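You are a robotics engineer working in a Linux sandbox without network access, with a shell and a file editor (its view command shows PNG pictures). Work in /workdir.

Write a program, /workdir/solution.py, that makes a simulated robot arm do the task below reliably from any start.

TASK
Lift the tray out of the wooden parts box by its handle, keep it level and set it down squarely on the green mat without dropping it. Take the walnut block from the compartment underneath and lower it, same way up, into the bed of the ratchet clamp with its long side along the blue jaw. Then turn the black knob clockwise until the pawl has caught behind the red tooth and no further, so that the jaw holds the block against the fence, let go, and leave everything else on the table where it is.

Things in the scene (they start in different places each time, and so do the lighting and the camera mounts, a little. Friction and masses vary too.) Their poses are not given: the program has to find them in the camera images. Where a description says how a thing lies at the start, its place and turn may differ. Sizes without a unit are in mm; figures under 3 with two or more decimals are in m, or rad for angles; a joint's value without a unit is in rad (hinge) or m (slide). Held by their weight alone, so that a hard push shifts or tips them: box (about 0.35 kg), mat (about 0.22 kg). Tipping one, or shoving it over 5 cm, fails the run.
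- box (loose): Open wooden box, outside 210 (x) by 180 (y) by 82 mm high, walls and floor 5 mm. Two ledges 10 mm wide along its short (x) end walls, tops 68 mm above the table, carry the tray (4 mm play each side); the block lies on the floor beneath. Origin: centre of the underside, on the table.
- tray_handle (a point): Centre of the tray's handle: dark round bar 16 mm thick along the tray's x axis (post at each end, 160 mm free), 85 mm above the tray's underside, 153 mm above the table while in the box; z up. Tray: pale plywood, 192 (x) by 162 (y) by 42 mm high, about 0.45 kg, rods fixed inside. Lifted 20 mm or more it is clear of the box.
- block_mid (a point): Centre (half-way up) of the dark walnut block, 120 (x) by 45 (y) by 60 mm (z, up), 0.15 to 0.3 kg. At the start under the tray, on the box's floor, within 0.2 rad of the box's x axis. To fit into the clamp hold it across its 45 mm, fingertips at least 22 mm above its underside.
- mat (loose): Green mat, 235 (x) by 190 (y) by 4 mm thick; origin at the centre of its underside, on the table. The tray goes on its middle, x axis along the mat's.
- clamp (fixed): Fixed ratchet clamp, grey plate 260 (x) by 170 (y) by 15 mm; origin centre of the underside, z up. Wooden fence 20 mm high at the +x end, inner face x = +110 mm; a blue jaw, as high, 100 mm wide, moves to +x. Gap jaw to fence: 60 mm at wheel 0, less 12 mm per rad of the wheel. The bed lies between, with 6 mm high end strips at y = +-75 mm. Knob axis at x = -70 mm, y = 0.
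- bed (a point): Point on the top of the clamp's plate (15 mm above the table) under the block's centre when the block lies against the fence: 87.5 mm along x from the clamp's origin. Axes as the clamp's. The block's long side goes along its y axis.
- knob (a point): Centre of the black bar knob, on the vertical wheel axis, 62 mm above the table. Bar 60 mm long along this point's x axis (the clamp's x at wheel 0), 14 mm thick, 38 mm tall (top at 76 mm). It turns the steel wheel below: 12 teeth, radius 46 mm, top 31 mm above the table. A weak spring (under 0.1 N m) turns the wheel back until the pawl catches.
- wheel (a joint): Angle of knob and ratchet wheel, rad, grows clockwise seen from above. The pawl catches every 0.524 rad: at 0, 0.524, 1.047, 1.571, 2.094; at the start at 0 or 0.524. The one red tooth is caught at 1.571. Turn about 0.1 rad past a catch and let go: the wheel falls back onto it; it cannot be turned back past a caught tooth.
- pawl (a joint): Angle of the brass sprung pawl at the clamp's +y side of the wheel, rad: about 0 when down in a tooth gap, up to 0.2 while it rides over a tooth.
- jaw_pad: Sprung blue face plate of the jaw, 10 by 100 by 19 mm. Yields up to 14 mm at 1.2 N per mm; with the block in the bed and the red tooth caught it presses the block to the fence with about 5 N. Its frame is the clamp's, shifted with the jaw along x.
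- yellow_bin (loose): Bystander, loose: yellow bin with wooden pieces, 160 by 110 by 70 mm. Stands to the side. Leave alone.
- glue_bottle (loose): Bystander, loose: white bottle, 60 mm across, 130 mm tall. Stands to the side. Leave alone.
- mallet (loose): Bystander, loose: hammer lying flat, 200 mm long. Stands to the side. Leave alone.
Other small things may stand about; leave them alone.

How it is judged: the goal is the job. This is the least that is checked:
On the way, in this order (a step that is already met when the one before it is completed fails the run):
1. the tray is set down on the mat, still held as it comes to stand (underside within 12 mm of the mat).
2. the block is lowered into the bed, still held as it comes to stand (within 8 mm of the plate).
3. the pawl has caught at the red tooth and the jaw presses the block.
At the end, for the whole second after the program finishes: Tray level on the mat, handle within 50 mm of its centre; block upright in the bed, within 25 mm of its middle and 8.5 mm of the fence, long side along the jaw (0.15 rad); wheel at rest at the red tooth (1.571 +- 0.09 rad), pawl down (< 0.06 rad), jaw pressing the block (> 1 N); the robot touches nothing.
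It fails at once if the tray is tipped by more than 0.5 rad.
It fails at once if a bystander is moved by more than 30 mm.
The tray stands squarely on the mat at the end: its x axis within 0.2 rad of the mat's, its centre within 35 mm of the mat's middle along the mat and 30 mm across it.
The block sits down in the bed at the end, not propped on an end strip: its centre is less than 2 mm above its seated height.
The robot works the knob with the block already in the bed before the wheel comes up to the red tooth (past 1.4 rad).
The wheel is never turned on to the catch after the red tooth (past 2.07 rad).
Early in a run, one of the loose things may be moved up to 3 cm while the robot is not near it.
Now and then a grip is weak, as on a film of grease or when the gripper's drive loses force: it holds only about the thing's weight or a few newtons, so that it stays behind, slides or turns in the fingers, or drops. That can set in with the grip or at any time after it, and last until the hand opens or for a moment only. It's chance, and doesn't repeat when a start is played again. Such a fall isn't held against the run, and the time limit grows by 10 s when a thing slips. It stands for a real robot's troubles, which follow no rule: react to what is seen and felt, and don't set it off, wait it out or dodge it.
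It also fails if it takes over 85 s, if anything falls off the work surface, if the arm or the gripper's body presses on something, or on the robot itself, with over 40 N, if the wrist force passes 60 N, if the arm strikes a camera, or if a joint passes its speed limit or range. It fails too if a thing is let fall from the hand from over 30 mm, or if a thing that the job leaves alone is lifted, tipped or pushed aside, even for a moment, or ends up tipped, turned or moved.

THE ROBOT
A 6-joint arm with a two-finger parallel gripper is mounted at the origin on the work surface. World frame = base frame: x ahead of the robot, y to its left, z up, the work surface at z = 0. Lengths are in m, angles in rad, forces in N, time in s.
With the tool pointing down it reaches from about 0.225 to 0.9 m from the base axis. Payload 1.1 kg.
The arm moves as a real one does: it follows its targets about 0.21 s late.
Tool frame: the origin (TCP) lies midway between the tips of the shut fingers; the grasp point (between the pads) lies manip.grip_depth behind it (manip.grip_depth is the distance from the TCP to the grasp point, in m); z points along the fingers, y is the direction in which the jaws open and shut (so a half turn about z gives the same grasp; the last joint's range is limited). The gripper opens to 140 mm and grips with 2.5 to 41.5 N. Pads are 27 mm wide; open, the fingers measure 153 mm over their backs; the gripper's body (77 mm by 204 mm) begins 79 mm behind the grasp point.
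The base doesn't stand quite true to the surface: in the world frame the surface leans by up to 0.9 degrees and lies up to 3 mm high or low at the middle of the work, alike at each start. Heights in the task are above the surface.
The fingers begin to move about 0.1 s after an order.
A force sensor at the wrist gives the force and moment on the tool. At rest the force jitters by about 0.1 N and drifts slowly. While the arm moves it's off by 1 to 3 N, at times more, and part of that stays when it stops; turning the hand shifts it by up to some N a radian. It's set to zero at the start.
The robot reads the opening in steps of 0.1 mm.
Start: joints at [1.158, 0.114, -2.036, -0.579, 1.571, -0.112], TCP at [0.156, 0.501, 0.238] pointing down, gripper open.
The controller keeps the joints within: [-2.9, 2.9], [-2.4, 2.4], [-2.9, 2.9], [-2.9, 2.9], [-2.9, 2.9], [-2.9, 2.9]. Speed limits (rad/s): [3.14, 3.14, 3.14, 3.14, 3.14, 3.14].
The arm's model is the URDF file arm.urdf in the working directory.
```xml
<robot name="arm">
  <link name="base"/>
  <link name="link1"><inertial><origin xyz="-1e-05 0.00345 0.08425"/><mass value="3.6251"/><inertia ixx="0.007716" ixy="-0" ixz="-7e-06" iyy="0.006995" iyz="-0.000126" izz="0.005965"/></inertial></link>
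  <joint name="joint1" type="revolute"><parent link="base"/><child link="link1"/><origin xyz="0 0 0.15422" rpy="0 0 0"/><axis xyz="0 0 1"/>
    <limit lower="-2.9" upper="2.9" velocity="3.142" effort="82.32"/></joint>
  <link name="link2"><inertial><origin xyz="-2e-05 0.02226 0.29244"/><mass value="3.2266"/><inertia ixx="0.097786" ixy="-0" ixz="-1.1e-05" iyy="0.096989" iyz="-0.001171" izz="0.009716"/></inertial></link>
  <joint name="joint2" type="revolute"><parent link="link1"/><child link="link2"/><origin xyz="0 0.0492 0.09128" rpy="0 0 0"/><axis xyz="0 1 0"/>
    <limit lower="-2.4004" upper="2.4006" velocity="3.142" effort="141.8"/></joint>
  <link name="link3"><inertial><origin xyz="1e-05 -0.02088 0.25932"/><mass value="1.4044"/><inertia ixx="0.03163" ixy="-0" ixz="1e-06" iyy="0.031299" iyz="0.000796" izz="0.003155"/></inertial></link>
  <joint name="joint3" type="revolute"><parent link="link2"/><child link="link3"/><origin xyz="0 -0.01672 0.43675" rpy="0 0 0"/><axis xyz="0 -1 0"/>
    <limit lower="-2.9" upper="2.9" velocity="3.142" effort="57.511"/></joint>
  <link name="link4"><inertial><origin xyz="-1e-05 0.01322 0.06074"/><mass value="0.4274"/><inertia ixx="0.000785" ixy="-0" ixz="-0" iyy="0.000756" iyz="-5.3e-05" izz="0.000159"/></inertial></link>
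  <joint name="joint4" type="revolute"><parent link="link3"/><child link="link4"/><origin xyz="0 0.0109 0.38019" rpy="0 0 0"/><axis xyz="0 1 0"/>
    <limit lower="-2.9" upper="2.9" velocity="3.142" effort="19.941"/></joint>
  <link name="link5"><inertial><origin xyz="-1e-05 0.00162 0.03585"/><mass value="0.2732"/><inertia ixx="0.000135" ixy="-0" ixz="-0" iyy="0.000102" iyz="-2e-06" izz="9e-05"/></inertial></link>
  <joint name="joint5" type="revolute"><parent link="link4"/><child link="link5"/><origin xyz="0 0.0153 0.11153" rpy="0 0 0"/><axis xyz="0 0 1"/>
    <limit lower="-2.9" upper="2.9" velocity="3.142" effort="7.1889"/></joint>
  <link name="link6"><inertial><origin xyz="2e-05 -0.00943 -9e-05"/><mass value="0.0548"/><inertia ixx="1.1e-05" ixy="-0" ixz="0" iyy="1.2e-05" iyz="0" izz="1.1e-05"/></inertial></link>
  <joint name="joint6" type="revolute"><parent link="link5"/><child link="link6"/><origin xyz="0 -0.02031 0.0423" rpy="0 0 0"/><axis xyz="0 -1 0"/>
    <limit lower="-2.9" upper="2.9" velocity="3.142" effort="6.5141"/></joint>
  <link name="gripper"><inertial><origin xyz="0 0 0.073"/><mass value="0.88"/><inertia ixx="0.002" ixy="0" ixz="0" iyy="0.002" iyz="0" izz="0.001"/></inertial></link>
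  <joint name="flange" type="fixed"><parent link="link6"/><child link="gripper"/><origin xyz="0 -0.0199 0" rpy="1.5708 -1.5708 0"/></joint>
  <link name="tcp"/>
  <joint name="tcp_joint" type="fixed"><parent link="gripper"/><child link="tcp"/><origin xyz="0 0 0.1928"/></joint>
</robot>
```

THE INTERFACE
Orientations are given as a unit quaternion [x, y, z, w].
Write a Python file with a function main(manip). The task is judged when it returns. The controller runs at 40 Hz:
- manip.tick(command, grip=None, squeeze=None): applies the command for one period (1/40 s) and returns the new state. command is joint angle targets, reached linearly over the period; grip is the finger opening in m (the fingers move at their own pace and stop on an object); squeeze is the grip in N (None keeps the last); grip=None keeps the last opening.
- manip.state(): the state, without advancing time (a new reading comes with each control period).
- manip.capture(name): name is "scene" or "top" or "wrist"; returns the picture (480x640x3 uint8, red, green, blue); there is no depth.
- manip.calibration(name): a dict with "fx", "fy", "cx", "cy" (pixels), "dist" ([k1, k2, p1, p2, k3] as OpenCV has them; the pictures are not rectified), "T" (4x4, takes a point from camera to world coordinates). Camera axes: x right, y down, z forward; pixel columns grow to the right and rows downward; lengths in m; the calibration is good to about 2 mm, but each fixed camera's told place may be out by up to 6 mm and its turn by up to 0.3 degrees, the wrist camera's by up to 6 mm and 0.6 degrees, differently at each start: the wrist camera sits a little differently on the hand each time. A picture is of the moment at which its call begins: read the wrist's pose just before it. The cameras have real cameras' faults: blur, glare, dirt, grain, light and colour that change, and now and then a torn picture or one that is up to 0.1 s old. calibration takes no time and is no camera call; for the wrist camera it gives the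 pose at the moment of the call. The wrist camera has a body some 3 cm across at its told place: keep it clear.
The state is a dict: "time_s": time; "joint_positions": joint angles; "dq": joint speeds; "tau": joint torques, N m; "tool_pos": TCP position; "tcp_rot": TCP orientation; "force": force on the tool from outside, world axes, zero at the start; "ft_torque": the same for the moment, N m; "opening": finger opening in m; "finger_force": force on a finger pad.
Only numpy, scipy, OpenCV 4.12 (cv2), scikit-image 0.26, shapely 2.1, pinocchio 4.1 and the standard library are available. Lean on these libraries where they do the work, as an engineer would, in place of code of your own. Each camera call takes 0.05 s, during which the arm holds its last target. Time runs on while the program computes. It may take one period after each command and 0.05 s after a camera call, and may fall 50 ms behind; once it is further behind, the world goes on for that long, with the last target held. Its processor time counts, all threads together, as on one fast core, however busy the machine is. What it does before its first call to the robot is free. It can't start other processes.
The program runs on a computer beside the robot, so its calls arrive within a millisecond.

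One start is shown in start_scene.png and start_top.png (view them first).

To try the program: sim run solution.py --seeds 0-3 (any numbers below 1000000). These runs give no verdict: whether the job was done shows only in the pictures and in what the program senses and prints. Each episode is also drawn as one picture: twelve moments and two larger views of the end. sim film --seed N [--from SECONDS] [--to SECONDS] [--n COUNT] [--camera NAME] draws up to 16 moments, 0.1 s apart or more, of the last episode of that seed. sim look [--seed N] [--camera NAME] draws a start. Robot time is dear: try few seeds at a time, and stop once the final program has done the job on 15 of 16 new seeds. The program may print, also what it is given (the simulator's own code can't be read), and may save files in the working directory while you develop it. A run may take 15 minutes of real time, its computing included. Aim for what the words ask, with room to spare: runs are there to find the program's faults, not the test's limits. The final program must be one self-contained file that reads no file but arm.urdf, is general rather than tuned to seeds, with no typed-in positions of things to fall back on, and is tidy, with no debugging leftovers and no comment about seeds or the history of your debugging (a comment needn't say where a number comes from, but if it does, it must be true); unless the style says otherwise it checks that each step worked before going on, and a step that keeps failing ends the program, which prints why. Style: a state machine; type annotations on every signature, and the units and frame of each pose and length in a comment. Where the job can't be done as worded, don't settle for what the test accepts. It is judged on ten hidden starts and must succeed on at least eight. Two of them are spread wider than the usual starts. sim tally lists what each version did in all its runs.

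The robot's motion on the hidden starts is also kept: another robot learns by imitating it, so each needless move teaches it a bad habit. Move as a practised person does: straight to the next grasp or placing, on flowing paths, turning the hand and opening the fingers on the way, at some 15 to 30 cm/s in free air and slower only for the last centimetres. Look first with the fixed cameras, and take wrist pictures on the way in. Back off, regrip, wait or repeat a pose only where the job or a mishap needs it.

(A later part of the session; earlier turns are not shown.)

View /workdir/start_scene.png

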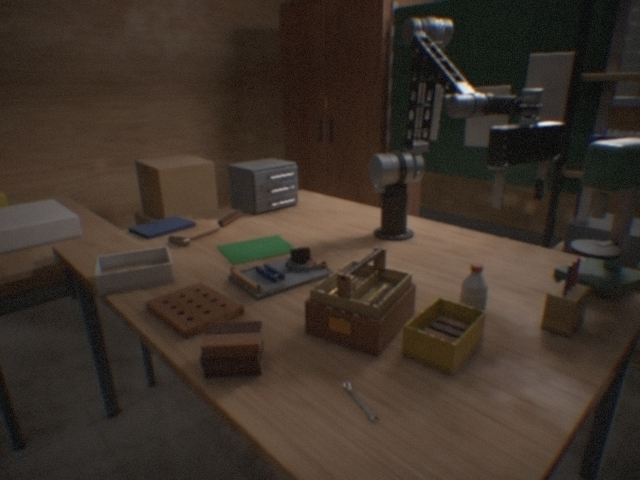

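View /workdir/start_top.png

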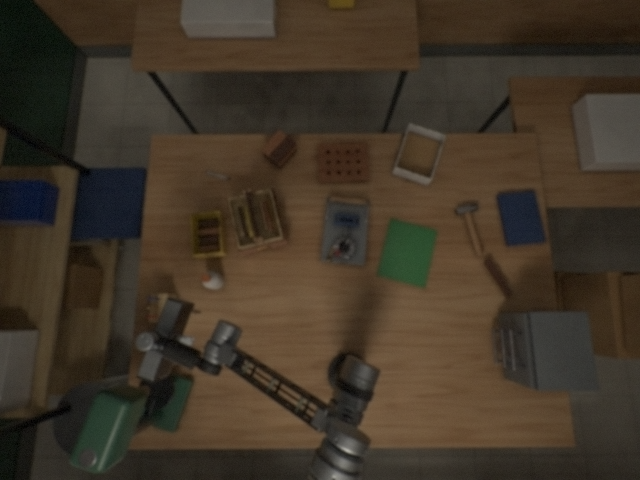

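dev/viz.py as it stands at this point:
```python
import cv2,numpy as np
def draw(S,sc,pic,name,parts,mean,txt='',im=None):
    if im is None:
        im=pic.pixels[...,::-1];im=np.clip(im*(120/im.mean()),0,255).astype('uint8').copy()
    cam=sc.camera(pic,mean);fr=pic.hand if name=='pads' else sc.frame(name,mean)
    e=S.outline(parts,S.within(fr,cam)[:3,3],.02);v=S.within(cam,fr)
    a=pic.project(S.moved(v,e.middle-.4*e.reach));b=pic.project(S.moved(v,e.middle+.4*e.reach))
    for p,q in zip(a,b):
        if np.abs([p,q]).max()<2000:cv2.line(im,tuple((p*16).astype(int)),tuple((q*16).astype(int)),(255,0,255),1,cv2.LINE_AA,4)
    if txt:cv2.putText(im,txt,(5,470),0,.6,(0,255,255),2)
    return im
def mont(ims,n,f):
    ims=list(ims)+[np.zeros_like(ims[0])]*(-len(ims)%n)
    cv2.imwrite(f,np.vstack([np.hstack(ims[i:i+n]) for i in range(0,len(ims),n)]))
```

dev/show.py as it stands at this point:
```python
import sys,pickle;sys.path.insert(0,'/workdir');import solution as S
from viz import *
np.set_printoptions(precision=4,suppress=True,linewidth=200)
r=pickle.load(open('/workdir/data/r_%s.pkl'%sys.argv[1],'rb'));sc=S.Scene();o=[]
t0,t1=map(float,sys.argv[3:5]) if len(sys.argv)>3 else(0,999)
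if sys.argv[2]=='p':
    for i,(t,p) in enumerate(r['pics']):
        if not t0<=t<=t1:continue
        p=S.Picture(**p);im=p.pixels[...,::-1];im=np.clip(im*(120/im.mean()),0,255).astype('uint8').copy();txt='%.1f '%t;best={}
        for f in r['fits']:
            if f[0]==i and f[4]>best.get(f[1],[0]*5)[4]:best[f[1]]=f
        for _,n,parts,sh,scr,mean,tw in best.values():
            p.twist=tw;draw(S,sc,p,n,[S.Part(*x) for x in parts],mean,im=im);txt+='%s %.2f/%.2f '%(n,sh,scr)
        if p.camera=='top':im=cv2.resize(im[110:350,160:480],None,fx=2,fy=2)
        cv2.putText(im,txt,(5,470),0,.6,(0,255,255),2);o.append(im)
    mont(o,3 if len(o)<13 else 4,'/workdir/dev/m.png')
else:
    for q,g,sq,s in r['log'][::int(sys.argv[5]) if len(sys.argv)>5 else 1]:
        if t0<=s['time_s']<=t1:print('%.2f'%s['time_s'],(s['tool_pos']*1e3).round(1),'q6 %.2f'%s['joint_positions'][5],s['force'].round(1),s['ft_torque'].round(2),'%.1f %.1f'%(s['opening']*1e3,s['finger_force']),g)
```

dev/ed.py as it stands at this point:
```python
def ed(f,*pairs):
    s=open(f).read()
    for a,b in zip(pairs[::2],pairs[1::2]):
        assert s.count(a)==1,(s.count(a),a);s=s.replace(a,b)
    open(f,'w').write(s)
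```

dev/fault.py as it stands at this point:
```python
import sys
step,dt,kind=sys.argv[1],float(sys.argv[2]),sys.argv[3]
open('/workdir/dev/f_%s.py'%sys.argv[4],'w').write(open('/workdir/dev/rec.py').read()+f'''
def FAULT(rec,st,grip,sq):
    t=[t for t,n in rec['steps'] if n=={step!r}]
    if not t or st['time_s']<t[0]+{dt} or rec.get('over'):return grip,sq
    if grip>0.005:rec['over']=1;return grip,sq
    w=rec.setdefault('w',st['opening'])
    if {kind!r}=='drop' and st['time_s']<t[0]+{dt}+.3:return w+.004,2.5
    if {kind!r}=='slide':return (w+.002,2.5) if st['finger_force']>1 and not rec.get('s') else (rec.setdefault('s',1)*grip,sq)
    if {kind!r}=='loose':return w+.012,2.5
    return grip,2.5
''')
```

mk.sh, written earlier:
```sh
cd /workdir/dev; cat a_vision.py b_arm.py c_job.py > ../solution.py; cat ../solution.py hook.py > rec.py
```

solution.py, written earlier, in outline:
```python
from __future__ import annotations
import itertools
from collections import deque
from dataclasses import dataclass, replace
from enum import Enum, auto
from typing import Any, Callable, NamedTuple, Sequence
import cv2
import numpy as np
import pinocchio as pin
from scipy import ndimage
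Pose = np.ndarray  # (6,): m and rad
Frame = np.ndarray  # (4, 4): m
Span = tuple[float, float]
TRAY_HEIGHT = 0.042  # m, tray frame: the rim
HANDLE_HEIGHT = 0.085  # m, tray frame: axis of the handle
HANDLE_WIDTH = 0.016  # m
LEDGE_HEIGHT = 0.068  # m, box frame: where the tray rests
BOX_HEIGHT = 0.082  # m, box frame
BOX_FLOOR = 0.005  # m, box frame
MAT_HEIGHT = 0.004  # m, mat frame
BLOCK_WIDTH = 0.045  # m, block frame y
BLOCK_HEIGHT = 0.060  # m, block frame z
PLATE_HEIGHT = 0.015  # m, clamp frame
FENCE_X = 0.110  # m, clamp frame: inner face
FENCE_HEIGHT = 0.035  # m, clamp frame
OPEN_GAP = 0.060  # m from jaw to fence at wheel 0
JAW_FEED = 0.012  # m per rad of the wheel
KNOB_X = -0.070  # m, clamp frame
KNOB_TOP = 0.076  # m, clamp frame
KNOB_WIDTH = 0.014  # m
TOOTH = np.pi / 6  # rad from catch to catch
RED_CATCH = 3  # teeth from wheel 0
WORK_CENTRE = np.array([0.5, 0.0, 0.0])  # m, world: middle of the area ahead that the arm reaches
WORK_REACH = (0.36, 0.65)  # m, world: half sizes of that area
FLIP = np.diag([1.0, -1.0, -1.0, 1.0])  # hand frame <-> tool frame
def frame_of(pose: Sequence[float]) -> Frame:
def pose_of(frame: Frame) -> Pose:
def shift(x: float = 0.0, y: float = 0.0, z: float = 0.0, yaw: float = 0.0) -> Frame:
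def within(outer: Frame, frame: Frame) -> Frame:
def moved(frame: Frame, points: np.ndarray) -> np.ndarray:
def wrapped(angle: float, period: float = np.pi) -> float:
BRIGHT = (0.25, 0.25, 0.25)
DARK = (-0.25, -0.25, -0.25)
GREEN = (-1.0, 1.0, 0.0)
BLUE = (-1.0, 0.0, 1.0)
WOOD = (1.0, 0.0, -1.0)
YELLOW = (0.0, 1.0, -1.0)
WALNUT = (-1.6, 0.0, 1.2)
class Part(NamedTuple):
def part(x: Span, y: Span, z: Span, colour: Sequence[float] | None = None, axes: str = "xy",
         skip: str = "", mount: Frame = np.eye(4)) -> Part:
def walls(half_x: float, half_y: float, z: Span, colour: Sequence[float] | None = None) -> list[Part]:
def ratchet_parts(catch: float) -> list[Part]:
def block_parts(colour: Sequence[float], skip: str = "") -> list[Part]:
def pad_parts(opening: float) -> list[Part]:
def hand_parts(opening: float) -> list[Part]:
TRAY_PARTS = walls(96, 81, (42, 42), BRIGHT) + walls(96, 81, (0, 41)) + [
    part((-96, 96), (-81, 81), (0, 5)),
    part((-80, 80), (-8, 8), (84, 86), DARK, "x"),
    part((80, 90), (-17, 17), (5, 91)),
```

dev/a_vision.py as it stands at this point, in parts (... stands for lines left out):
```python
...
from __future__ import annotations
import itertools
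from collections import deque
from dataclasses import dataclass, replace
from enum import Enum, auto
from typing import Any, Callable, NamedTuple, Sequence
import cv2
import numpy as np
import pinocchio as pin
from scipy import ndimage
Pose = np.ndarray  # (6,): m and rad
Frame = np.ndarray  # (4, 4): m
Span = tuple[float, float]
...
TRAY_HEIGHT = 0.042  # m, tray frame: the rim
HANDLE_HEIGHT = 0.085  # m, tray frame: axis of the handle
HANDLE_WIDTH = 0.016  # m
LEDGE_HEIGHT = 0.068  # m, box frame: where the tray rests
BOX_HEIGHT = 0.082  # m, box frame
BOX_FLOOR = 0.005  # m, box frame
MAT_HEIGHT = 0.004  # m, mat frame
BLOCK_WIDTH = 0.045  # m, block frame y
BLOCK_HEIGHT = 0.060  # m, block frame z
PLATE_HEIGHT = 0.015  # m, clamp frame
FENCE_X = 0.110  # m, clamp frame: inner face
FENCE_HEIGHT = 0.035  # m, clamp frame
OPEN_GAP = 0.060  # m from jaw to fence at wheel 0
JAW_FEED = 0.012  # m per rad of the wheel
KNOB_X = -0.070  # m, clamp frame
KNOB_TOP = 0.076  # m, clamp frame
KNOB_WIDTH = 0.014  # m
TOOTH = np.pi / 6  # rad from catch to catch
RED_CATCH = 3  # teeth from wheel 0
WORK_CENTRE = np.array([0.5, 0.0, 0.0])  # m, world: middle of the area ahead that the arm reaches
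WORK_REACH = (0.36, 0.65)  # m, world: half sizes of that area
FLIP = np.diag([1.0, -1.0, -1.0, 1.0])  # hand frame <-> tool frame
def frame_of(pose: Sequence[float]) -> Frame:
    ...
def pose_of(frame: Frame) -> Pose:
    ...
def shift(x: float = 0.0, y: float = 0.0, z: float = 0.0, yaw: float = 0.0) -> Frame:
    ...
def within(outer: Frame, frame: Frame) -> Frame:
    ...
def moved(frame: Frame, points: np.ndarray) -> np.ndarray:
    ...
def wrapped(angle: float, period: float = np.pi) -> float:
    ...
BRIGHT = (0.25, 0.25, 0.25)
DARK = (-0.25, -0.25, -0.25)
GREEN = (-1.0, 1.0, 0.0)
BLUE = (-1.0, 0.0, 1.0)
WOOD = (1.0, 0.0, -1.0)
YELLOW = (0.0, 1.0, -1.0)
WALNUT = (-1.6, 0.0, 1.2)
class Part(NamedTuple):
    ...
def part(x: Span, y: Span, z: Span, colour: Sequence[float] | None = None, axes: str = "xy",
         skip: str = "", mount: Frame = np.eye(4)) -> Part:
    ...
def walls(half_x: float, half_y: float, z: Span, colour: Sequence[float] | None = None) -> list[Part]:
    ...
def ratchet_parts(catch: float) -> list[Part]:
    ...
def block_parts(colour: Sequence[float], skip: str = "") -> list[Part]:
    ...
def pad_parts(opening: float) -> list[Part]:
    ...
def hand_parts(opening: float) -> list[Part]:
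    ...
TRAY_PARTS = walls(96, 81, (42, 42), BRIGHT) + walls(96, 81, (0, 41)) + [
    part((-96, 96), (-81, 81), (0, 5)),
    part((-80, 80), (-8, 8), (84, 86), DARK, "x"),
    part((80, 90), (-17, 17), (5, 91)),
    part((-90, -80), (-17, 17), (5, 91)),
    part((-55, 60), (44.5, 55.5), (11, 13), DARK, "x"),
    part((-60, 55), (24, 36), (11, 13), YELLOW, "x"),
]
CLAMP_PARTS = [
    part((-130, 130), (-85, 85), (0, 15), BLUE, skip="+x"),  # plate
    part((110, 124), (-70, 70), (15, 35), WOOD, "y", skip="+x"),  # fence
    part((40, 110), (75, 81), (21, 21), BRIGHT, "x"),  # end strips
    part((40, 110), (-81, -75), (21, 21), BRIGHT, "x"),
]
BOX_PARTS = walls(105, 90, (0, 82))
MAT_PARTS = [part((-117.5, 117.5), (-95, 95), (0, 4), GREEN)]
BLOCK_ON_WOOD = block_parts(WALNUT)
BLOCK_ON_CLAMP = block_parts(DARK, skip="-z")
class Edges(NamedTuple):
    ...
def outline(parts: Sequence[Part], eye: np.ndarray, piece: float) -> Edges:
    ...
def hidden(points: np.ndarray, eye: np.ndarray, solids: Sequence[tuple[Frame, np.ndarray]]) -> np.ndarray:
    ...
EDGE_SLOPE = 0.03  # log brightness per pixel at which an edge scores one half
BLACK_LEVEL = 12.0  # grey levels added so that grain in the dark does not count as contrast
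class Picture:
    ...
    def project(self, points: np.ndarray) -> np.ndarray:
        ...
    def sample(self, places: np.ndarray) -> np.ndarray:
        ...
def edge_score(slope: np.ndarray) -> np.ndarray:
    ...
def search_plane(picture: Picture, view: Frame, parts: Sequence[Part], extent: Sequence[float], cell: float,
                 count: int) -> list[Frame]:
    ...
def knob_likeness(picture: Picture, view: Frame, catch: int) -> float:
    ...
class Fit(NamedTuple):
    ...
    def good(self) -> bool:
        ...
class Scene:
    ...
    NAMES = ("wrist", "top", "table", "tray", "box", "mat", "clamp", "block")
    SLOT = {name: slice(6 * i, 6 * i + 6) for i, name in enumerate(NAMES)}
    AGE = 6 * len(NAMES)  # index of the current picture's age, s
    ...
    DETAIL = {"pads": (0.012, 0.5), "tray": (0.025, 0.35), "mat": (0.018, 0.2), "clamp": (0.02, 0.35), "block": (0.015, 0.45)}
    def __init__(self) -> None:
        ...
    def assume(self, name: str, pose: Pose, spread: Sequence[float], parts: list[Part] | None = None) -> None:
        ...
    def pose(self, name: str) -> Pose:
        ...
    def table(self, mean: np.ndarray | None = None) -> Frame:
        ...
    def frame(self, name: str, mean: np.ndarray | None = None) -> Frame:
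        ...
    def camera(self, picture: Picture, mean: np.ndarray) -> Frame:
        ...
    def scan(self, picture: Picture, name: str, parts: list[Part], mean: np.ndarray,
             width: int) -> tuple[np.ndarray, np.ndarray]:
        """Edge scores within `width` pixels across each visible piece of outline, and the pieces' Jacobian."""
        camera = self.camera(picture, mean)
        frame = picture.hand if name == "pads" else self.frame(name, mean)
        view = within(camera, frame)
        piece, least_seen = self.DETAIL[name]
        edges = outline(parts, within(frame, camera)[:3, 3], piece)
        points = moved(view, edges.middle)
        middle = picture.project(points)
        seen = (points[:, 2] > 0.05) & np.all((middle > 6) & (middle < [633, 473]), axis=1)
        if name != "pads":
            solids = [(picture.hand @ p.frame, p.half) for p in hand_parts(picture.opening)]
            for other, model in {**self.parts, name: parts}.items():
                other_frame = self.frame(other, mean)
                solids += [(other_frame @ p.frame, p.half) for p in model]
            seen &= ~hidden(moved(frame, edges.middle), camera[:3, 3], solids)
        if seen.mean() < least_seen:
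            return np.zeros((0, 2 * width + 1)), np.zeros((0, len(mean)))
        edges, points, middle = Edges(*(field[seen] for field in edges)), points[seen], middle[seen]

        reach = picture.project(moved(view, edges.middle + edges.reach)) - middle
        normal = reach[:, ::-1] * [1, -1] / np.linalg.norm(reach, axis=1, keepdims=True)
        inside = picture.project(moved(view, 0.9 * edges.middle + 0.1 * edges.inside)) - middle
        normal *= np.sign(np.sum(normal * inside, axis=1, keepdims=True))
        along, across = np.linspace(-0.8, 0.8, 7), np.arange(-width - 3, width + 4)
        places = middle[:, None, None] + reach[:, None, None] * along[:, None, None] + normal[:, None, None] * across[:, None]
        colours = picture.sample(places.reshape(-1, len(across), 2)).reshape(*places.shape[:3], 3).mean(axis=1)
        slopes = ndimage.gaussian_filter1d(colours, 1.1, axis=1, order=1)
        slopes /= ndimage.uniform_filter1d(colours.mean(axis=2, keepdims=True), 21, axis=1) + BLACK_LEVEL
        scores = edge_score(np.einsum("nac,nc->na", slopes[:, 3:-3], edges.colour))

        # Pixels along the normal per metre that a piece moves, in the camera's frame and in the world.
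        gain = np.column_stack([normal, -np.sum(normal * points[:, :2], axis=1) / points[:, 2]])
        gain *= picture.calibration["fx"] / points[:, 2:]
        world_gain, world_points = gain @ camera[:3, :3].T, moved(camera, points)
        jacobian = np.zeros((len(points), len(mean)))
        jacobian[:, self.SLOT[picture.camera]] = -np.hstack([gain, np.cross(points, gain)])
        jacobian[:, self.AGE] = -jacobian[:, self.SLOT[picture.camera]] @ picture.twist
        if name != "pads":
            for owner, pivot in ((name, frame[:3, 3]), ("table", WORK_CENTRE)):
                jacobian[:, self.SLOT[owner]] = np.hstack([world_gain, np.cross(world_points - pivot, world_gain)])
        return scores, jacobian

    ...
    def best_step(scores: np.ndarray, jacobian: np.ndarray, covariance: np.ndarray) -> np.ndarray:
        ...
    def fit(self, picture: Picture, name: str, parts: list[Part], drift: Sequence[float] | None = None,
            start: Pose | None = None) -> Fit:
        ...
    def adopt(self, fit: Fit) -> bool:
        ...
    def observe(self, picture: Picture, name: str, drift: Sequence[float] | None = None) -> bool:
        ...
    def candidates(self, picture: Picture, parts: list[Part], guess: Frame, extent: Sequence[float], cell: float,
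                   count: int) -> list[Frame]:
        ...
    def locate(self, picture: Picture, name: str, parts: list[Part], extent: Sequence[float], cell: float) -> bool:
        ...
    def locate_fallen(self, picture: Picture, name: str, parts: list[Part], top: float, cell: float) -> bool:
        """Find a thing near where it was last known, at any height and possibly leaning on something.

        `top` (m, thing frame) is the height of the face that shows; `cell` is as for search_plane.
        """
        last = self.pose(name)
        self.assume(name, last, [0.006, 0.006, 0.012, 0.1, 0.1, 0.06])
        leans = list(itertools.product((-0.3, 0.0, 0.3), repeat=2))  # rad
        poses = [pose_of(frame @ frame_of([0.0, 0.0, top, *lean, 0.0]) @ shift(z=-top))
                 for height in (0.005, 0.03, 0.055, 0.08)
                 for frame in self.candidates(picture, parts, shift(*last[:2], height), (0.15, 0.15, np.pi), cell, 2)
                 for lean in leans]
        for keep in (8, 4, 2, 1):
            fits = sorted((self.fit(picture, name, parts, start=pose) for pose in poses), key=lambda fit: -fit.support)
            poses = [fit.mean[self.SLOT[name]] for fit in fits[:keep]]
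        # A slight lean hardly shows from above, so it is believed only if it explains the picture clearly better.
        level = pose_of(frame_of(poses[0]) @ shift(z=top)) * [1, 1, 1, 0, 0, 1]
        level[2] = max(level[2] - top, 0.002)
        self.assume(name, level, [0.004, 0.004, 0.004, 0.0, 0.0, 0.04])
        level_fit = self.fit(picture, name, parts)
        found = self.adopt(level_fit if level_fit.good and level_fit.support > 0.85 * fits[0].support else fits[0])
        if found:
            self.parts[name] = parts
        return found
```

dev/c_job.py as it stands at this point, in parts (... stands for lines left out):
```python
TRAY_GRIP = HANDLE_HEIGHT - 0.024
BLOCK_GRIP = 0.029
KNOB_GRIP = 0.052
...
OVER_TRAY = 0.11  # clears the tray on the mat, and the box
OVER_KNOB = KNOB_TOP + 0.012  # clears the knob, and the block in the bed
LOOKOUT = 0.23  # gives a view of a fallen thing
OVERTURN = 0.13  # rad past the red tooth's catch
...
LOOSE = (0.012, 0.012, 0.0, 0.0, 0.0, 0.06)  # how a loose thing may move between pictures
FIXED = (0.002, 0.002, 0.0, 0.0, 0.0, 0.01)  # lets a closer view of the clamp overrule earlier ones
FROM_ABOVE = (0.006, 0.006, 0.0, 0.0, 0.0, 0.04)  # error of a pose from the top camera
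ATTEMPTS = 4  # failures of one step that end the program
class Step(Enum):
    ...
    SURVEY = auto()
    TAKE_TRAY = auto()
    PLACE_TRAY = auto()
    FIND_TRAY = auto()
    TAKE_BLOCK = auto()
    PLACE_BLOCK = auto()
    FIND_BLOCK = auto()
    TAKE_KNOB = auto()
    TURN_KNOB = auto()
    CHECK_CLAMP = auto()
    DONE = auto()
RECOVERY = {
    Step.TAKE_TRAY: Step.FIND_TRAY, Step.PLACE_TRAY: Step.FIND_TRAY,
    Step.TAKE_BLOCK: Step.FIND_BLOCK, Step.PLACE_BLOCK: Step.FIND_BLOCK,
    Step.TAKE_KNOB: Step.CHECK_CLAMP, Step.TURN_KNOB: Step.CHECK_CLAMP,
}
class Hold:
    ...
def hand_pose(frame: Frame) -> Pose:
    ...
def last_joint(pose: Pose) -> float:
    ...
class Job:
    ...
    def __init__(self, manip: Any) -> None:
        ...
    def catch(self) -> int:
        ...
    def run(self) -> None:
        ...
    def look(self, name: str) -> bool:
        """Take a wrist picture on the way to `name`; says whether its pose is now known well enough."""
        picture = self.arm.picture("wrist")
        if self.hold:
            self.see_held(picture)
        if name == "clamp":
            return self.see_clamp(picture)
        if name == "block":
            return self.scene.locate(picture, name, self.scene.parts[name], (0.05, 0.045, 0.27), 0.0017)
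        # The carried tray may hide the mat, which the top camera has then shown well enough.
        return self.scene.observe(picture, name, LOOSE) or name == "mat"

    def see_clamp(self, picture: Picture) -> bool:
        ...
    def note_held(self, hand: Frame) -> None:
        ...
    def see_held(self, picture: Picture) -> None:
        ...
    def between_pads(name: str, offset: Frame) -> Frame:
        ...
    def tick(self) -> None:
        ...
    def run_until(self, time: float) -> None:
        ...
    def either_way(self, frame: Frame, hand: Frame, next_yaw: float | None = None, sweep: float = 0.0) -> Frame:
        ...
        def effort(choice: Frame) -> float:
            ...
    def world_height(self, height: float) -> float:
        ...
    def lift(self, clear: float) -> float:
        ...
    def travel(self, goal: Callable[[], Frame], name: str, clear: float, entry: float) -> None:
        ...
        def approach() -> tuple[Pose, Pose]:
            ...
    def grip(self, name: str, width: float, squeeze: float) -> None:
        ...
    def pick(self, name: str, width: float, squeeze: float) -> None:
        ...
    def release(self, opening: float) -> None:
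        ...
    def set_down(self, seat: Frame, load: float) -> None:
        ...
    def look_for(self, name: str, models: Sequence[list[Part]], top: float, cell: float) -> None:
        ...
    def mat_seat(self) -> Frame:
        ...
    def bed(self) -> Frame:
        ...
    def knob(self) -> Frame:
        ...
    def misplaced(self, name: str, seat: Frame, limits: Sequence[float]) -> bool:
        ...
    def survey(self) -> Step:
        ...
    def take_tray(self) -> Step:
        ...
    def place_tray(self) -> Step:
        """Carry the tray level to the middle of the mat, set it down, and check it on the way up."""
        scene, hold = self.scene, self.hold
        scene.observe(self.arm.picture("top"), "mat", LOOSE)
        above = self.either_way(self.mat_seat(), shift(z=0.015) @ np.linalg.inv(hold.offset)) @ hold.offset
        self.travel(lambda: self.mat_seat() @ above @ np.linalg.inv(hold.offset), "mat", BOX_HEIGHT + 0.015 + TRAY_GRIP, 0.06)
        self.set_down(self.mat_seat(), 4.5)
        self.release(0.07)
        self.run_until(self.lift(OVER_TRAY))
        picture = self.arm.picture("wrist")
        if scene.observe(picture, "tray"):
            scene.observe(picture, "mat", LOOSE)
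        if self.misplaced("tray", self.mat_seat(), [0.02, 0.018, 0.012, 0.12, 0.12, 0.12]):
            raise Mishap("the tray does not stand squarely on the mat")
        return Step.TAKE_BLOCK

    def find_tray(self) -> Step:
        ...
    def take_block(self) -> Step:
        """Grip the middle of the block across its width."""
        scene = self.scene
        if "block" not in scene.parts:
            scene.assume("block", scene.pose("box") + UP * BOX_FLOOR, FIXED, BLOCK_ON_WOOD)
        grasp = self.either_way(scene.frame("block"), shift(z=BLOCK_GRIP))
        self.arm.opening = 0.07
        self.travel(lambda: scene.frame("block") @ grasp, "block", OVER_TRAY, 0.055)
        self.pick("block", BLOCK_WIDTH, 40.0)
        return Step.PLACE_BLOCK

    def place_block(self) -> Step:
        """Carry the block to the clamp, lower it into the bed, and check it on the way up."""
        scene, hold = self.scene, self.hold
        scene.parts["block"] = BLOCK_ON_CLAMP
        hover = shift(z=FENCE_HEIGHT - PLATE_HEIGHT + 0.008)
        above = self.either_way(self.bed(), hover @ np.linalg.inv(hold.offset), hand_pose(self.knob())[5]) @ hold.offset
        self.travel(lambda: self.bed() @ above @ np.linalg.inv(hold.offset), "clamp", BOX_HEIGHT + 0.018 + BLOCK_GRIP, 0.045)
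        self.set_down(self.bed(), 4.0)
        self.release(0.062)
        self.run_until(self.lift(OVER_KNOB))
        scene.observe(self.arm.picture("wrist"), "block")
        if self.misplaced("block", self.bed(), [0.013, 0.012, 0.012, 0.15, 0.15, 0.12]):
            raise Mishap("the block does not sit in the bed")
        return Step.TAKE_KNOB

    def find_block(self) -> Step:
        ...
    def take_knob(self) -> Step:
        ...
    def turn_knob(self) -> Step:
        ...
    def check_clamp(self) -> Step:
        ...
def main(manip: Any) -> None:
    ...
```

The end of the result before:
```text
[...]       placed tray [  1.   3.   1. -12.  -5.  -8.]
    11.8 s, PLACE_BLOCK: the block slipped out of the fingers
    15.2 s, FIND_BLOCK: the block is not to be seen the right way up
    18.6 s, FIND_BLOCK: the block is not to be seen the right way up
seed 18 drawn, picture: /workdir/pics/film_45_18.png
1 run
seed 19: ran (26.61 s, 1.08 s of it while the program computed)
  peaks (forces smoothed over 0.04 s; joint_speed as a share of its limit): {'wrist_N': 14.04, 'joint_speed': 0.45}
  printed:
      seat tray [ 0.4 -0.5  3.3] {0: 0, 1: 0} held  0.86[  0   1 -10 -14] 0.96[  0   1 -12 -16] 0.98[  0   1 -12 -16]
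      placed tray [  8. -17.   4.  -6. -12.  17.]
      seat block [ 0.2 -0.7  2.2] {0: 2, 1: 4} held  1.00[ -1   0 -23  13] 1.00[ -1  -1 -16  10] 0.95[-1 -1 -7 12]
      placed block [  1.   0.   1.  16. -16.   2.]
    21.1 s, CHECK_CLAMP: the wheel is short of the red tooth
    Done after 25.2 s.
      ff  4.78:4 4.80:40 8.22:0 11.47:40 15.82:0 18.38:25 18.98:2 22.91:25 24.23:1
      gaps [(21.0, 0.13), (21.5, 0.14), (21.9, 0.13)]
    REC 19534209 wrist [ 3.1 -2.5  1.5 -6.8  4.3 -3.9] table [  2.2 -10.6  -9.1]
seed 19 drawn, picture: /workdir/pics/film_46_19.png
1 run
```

```bash
cd /workdir/dev; ls -t ../data | head -3; python - <<'E'
import sys,pickle,glob;sys.path.insert(0,'/workdir');import solution as S
from viz import *
np.set_printoptions(precision=0,suppress=True,linewidth=200);o=[]
for f in sorted(glob.glob('../data/r_19*')):
    r=pickle.load(open(f,'rb'))
    for i,(t,p) in enumerate(r['pics']):
        fs=[x for x in r['fits'] if x[0]==i]
        if len(fs)>30:
            x=max(fs[-3:],key=lambda x:x[4]);o.append(draw(S,S.Scene(),S.Picture(**p),x[1],[S.Part(*y) for y in x[2]],x[5],f[-12:-4]))
            print(f,[(round(x[3],2),round(x[4]),x[5][S.Scene.SLOT[x[1]]]*1e3) for x in fs[-2:]])
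mont(o,4,'m.png')
E
cd ..; sim film --seed 18 --from 11.5 --to 23 --n 6 --camera wrist
```

View /workdir/dev/m.png

View /workdir/pics/film_45_18.png

```text
r_19534209.pkl
r_19432328.pkl
r_19429437.pkl
../data/r_19152028.pkl [(0.97, 61, array([ 581.,   47.,    7.,  -11.,   -6., -533.])), (0.97, 61, array([ 581.,   47.,    7.,  -11.,   -6., -533.]))]
../data/r_19223974.pkl [(0.78, 22, array([ 603.,  250.,   -4.,  159.,  -30., -287.])), (0.83, 23, array([ 603.,  250.,   -4.,  159.,  -30., -287.]))]
../data/r_19367083.pkl [(0.92, 52, array([ 479., -231.,   83.,    5.,   -7., -430.])), (0.9, 51, array([ 479., -231.,   83.,    0.,    0., -431.]))]
../data/r_19370364.pkl [(0.82, 46, array([607.,  14.,  83.,   1., -10., 187.])), (0.83, 46, array([606.,  14.,  83.,   0.,   0., 186.]))]
../data/r_19428226.pkl [(1.0, 32, array([  644.,    97.,     1.,    -7.,    -4., -1367.])), (1.0, 32, array([  644.,    97.,     1.,     0.,     0., -1365.]))]
../data/r_19429437.pkl [(0.91, 30, array([ 565.,  176.,    1.,   44., -139., -958.])), (0.76, 25, array([ 557.,  174.,   -1.,    0.,    0., -966.]))]
../data/r_19432328.pkl [(1.0, 28, array([ 569.,  142.,    3., -178.,   20., -977.])), (0.8, 22, array([ 570.,  154.,   -1.,    0.,    0., -940.]))]
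picture: /workdir/pics/part_2_18.png
```

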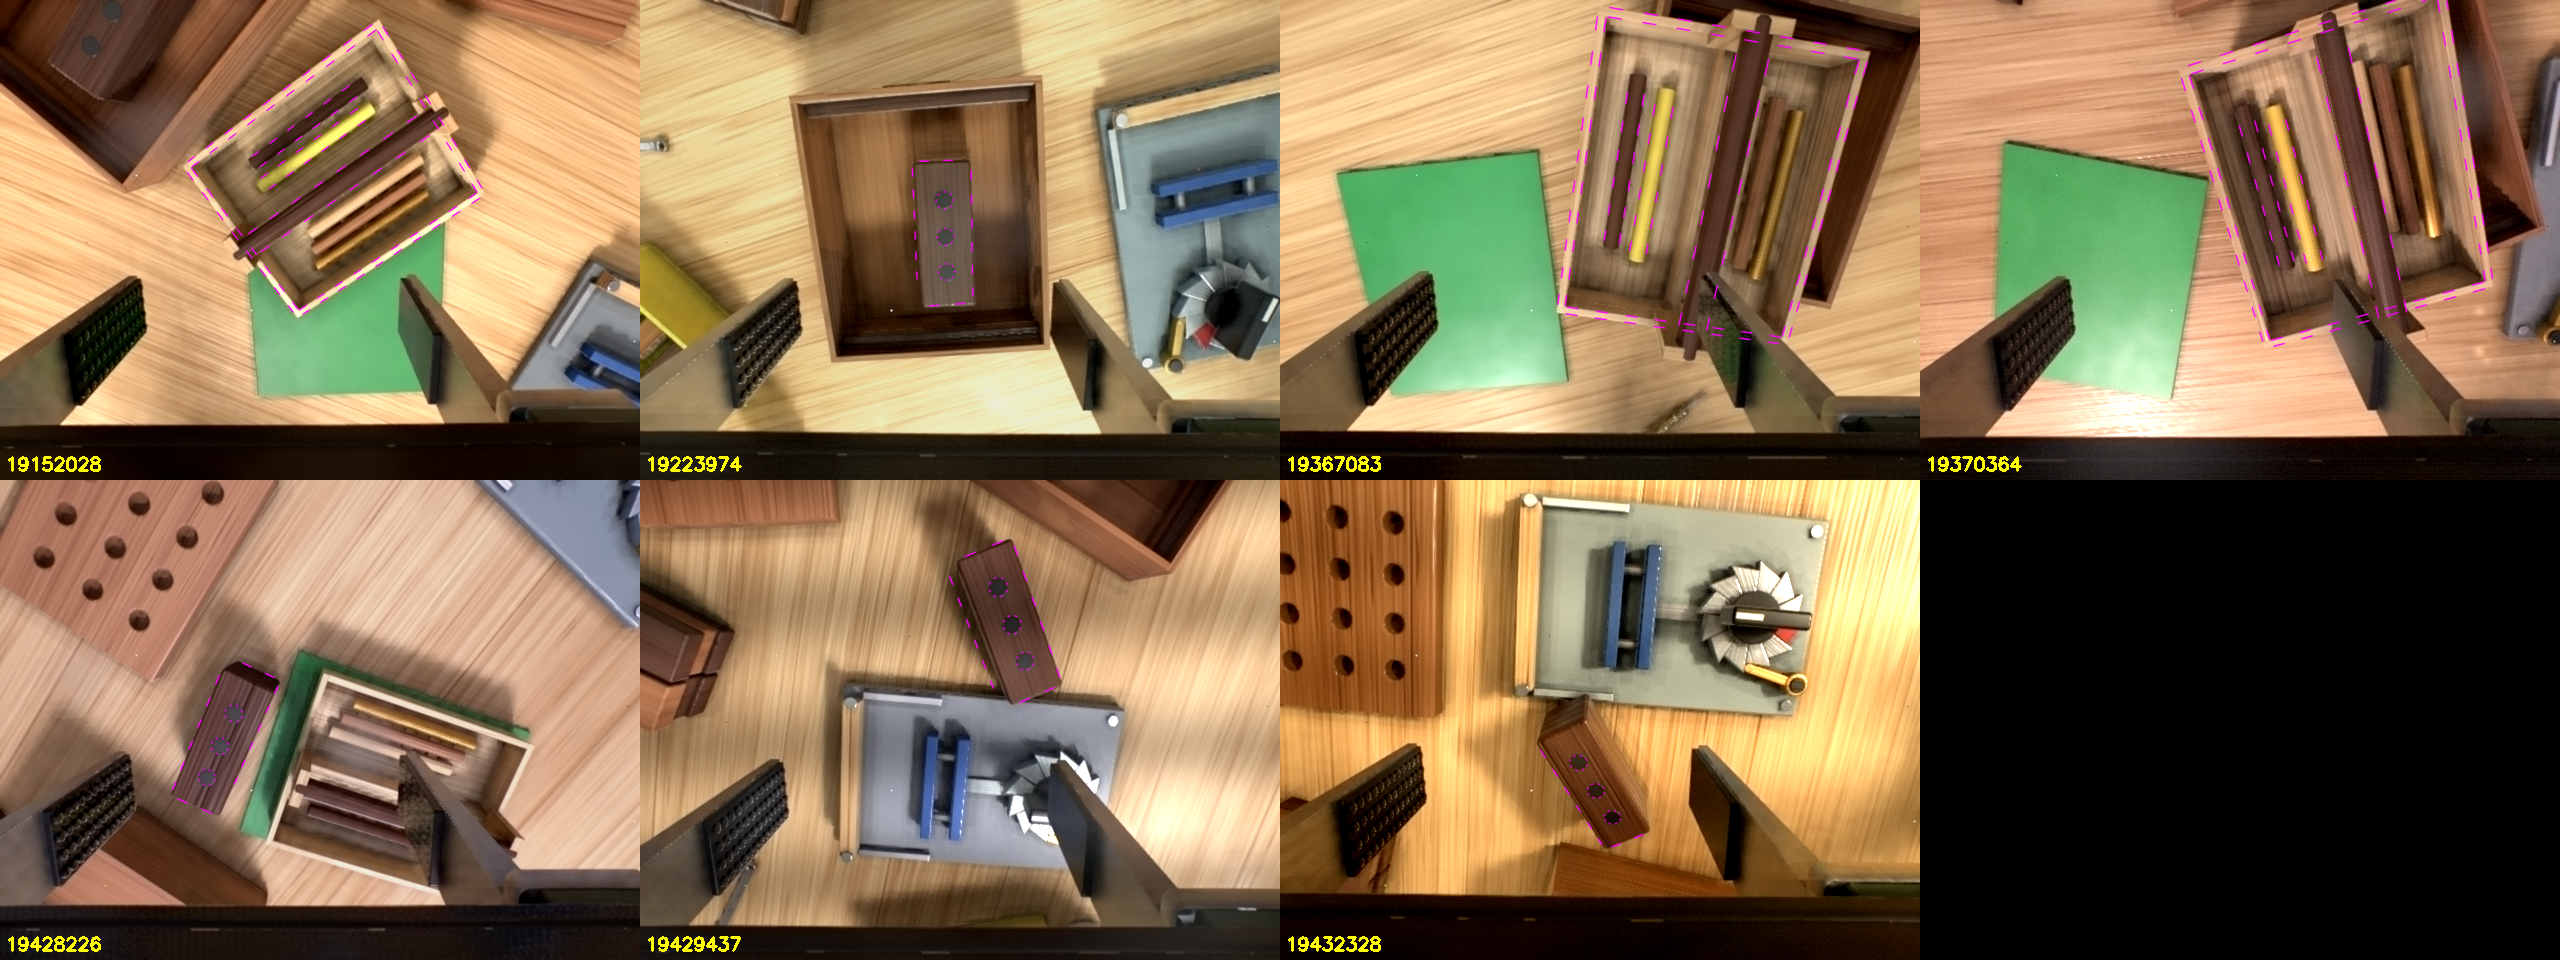

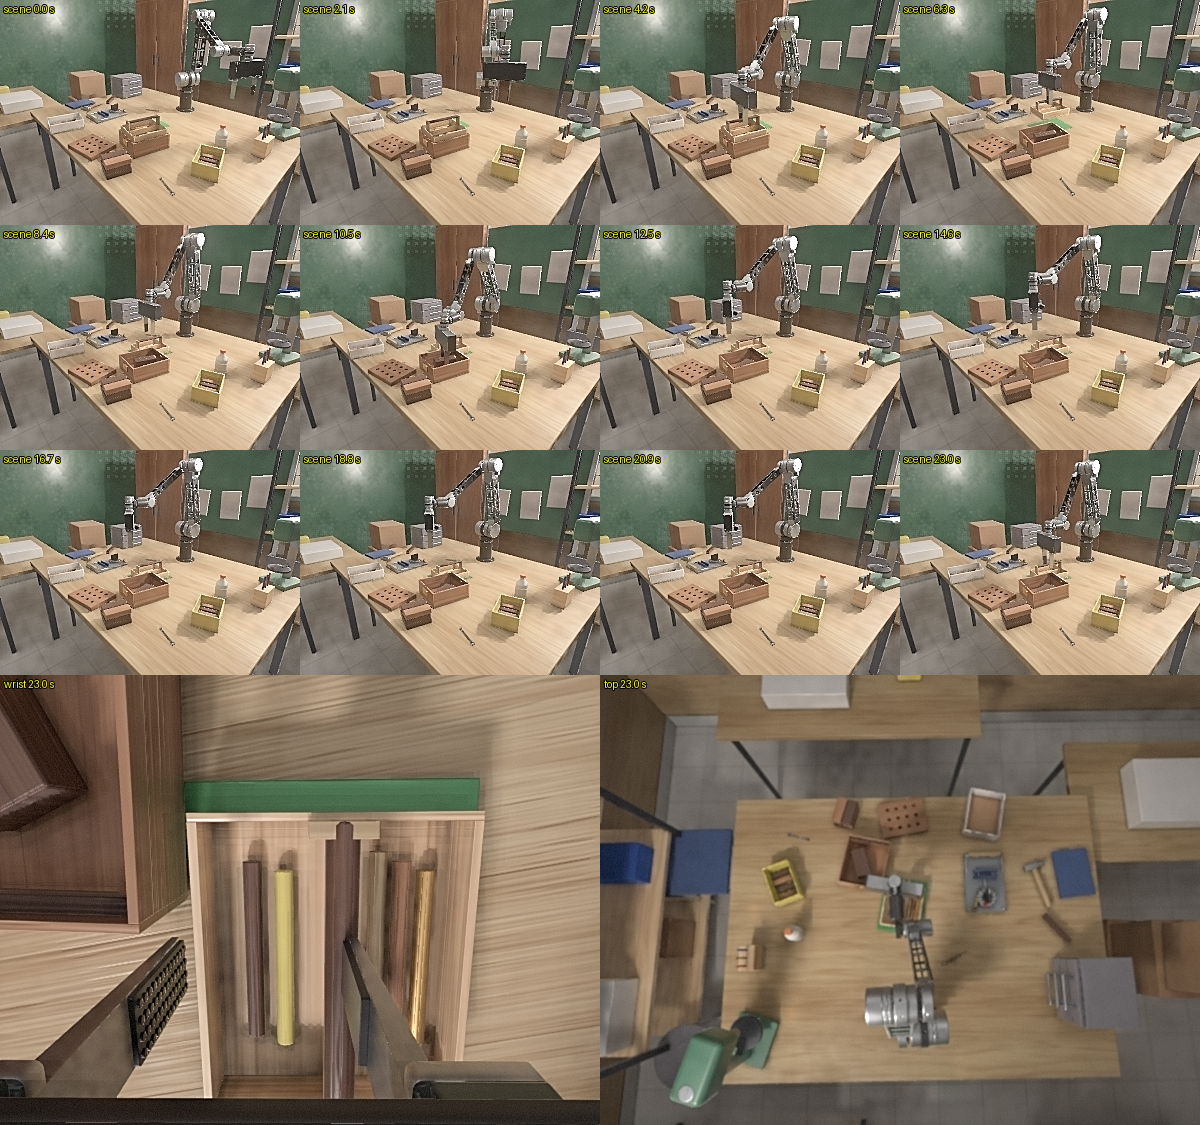

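```bash
cd /workdir/dev; python show.py 19534209 p 4.5 9; python - <<'E'
import pickle,numpy as np
np.set_printoptions(precision=0,suppress=True,linewidth=200)
for n in('19534209','19370364'):
  r=pickle.load(open('/workdir/data/r_%s.pkl'%n,'rb'))
  for f in r['fits']:
    if f[1]=='mat':print(f[0],round(f[3],2),round(f[4]),f[5][30:36]*1e3,round(f[5][-1],3))
E
```

View /workdir/dev/m.png

```text
1 1.0 36 [ 530. -386.    0.    0.    0.  240.] 0.0
1 1.0 36 [ 538. -386.    0.    0.    0.  240.] 0.0
1 1.0 36 [ 521. -386.    0.    0.    0.  239.] 0.0
5 1.0 36 [ 554. -378.    0.    0.    0.  236.] 0.0
6 1.0 19 [ 552. -391.    0.    0.    0.  253.] 0.022
7 0.0 0 [ 552. -391.    0.    0.    0.  253.] 0.0
8 0.0 0 [ 552. -391.    0.    0.    0.  253.] 0.0
9 1.0 14 [ 542. -378.    0.    0.    0.  234.] 0.004
1 1.0 36 [ 500.  247.    0.    0.    0. -284.] 0.0
1 1.0 36 [ 492.  247.    0.    0.    0. -284.] 0.0
1 1.0 36 [ 500.  240.    0.    0.    0. -284.] 0.0
5 1.0 37 [ 520.  235.    0.    0.    0. -285.] 0.0
9 1.0 37 [ 520.  236.    0.    0.    0. -286.] 0.0
10 1.0 12 [ 520.  248.    0.    0.    0. -307.] 0.031
11 0.0 0 [ 520.  248.    0.    0.    0. -307.] 0.0
12 0.0 0 [ 520.  248.    0.    0.    0. -307.] 0.0
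13 1.0 16 [ 521.  236.    0.    0.    0. -287.] -0.009
```

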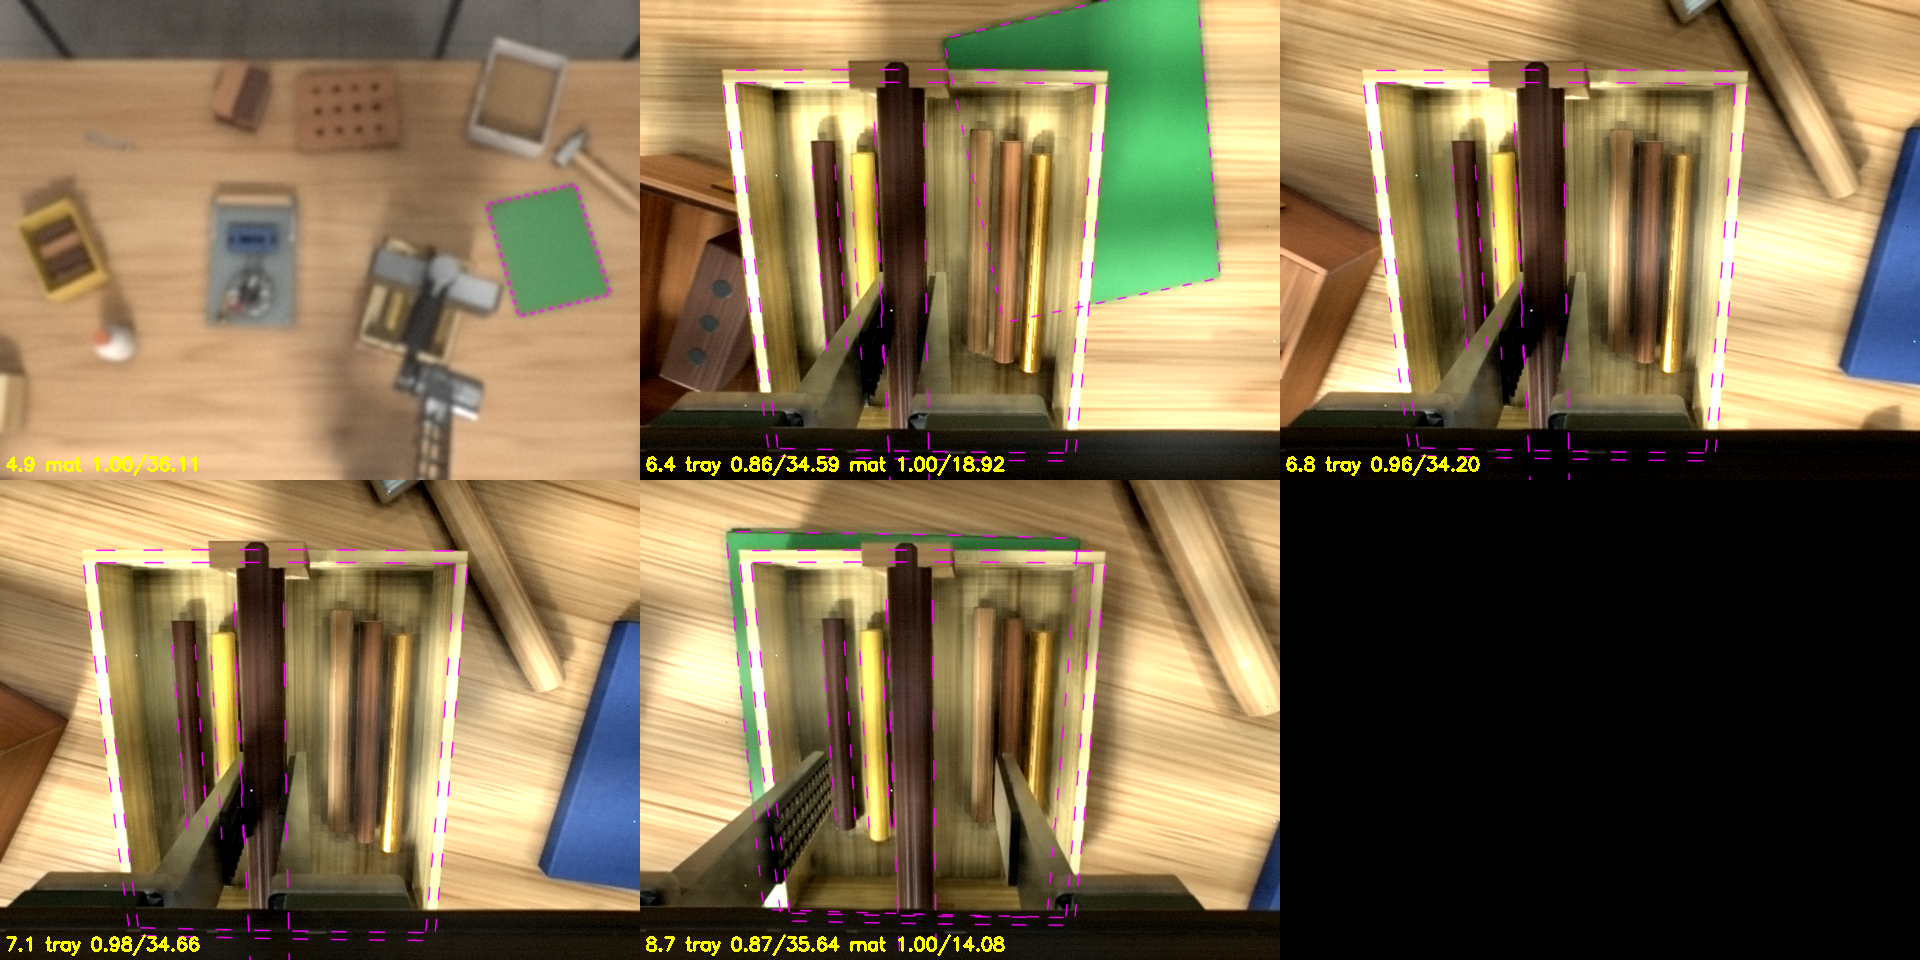

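```bash
cd /workdir/dev; python - <<'E'
from ed import ed
ed('a_vision.py','''        found = self.adopt(level_fit if level_fit.good and level_fit.support > 0.85 * fits[0].support else fits[0])
        if found:
            self.parts[name] = parts
        return found
''','''        if fits[0].share < 0.72:  # so many trials always yield some partial match
            self.mean[self.SLOT[name]] = last
            return False
        self.parts[name] = parts
        return self.adopt(level_fit if level_fit.good and level_fit.support > 0.75 * fits[0].support else fits[0])
''',
'''            solids = [(picture.hand @ p.frame, p.half) for p in hand_parts(picture.opening)]
            for other, model in {**self.parts, name: parts}.items():
                other_frame = self.frame(other, mean)
                solids += [(other_frame @ p.frame, p.half) for p in model]
''','''            solids = [(picture.hand @ p.frame, p.half) for p in hand_parts(picture.opening)]
            solids += self.solids({**self.parts, name: parts}, mean)
''',
'''    def scan(''','''    def solids(self, models: dict[str, list[Part]], mean: np.ndarray) -> list[tuple[Frame, np.ndarray]]:
        """Frame (world) and half sizes (m) of every part of the given things."""
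        frames = {name: self.frame(name, mean) for name in models}
        return [(frames[name] @ p.frame, p.half) for name, parts in models.items() for p in parts]

    def fingers_fit(self, hand: Frame, opening: float) -> bool:
        """Whether the fingers, `opening` (m) apart, can come down to `hand` (world) past box, tray and clamp."""
        solids = self.solids({name: self.parts[name] for name in ("box", "tray", "clamp")}, self.mean)
        tips = np.array([(x, side * (opening / 2 + y), -0.002) for side in (-1, 1)
                         for x in np.linspace(-0.015, 0.015, 9) for y in np.linspace(0.0, 0.012, 5)])
        return not hidden(moved(hand, tips), moved(hand, np.array([0.0, 0.0, 10.0])), solids).any()

    def scan(''')
ed('c_job.py','''        # The carried tray may hide the mat, which the top camera has then shown well enough.
        return self.scene.observe(picture, name, LOOSE) or name == "mat"
''','''        if name == "mat":
            self.see_mat(picture)
            return True  # if the carried tray hides it, the top camera has shown it well enough
        return self.scene.observe(picture, name, LOOSE)

    def see_mat(self, picture: Picture) -> None:
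        """Refine the mat's pose; it counts as moved only if a late picture cannot explain what is seen."""
        unmoved = self.scene.fit(picture, "mat", MAT_PARTS, FIXED)
        if unmoved.share > 0.85 and -0.03 < unmoved.mean[Scene.AGE] < 0.12:
            self.scene.adopt(unmoved)
        else:
            self.scene.observe(picture, "mat", LOOSE)
''','[0.02, 0.018, 0.012, 0.12, 0.12, 0.12]','[0.022, 0.02, 0.02, 0.2, 0.2, 0.12]',
'[0.013, 0.012, 0.012, 0.15, 0.15, 0.12]','[0.013, 0.014, 0.012, 0.2, 0.12, 0.12]',
'''        grasp = self.either_way(scene.frame("block"), shift(z=BLOCK_GRIP))
        self.arm.opening = 0.07
''','''        for along, opening in itertools.product((0.0, 0.015, -0.015, 0.03, -0.03), (0.07, 0.056)):  # m
            grasp = self.either_way(scene.frame("block"), shift(z=BLOCK_GRIP)) @ shift(x=along)
            if scene.fingers_fit(scene.frame("block") @ grasp, opening):
                break
        else:
            raise Mishap("there is no room for the fingers beside the block")
        self.arm.opening = opening
''','Grip the middle of the block across its width.','Grip the block across its width, at its middle if there is room.')
E
sh mk.sh; python fault.py place_block 1.0 slide c; python fault.py place_tray 0.9 drop a; cd ..; sim run dev/f_c.py --seeds 18; sim run dev/f_a.py --seeds 20-21
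```

```text
seed 18: ran (25.11 s, 9.73 s of it while the program computed)
  peaks (forces smoothed over 0.04 s; joint_speed as a share of its limit): {'wrist_N': 11.28, 'joint_speed': 0.24}
  printed:
      seat tray [0.8 0.2 0.4] {0: 0, 1: 0} held  0.82[ -3   1  -7 -10] 0.82[ -1   0  -4 -12] 0.90[ -1   0  -9 -13]
      placed tray [  1.   8.   7.  80. -13.  -4.]
    11.6 s, PLACE_BLOCK: the block slipped out of the fingers
    15.1 s, FIND_BLOCK: the block is not to be seen the right way up
    18.0 s, FIND_BLOCK: the block is not to be seen the right way up
    20.9 s, FIND_BLOCK: the block is not to be seen the right way up
    23.7 s, FIND_BLOCK: the block is not to be seen the right way up
    Stopped: FIND_BLOCK failed 4 times.
      ff  4.17:5 4.20:40 7.53:0 10.25:40 11.35:3
      gaps [(9.5, 0.12), (13.0, 2.09), (15.5, 2.49), (18.5, 2.45), (21.3, 2.32)]
    REC 19632021 wrist [ 0.6 -4.6  4.6  0.3 -2.7 -2.3] table [ 1.7 -1.1 -8. ]
seed 18 drawn, picture: /workdir/pics/film_47_18.png
1 run
seed 20: ran (28.09 s, 1.79 s of it while the program computed)
  peaks (forces smoothed over 0.04 s; joint_speed as a share of its limit): {'wrist_N': 16.94, 'joint_speed': 0.52}
  printed:
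    4.8 s, PLACE_TRAY: the tray slipped out of the fingers
      seat tray [ 1.1 -2.2  6. ] {0: 0, 1: 0} held  0.94[ 0  0 -5  2] 0.94[ 0  0 -2 -1] 0.94[ 0  0 -1 -2] 0.92[  0   0 -13   6]
      placed tray [ -3. -17.  11. -13.  -2.   4.]
      seat block [ 0.1 -0.7  1.4] {0: 2, 1: 4} held  0.96[ 2 -1 -9 15] 0.96[  2  -2 -29   8] 1.00[  5   0  15 -25]*
      placed block [ -3.  -4.   2. -49.  35.  -1.]
    Done after 26.5 s.
      ff  3.31:6 3.33:39 4.33:3 9.21:39 12.91:0 16.91:40 21.31:0 23.86:25 25.61:1
      gaps [(6.0, 1.27)]
    REC 19689608 wrist [ 0.8 -0.2  3.8  3.6  0.7  1.5] table [  2.3  -5.  -10.9]
seed 21: ran (20.1 s, 6.8 s of it while the program computed)
  peaks (forces smoothed over 0.04 s; joint_speed as a share of its limit): {'wrist_N': 6.22, 'joint_speed': 0.35}
  printed:
    6.2 s, PLACE_TRAY: the tray slipped out of the fingers
    8.7 s, FIND_TRAY: the tray is not to be seen the right way up
    12.7 s, TAKE_TRAY: the wrist camera cannot make out the tray
    15.2 s, FIND_TRAY: the tray is not to be seen the right way up
    16.9 s, FIND_TRAY: the tray is not to be seen the right way up
    18.6 s, FIND_TRAY: the tray is not to be seen the right way up
    Stopped: FIND_TRAY failed 4 times.
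      ff  4.66:4 4.68:40 5.71:3
      gaps [(7.4, 1.32), (9.1, 1.52), (13.9, 1.28), (15.6, 1.25), (17.3, 1.34)]
    REC 19679663 wrist [ 0.8  1.   3.7 -3.4 -2.4  1.8] table [  2.2 -14.3  -2. ]
seed 20 drawn, picture: /workdir/pics/film_49_20.png
seed 21 drawn, picture: /workdir/pics/film_49_21.png
2 run
```

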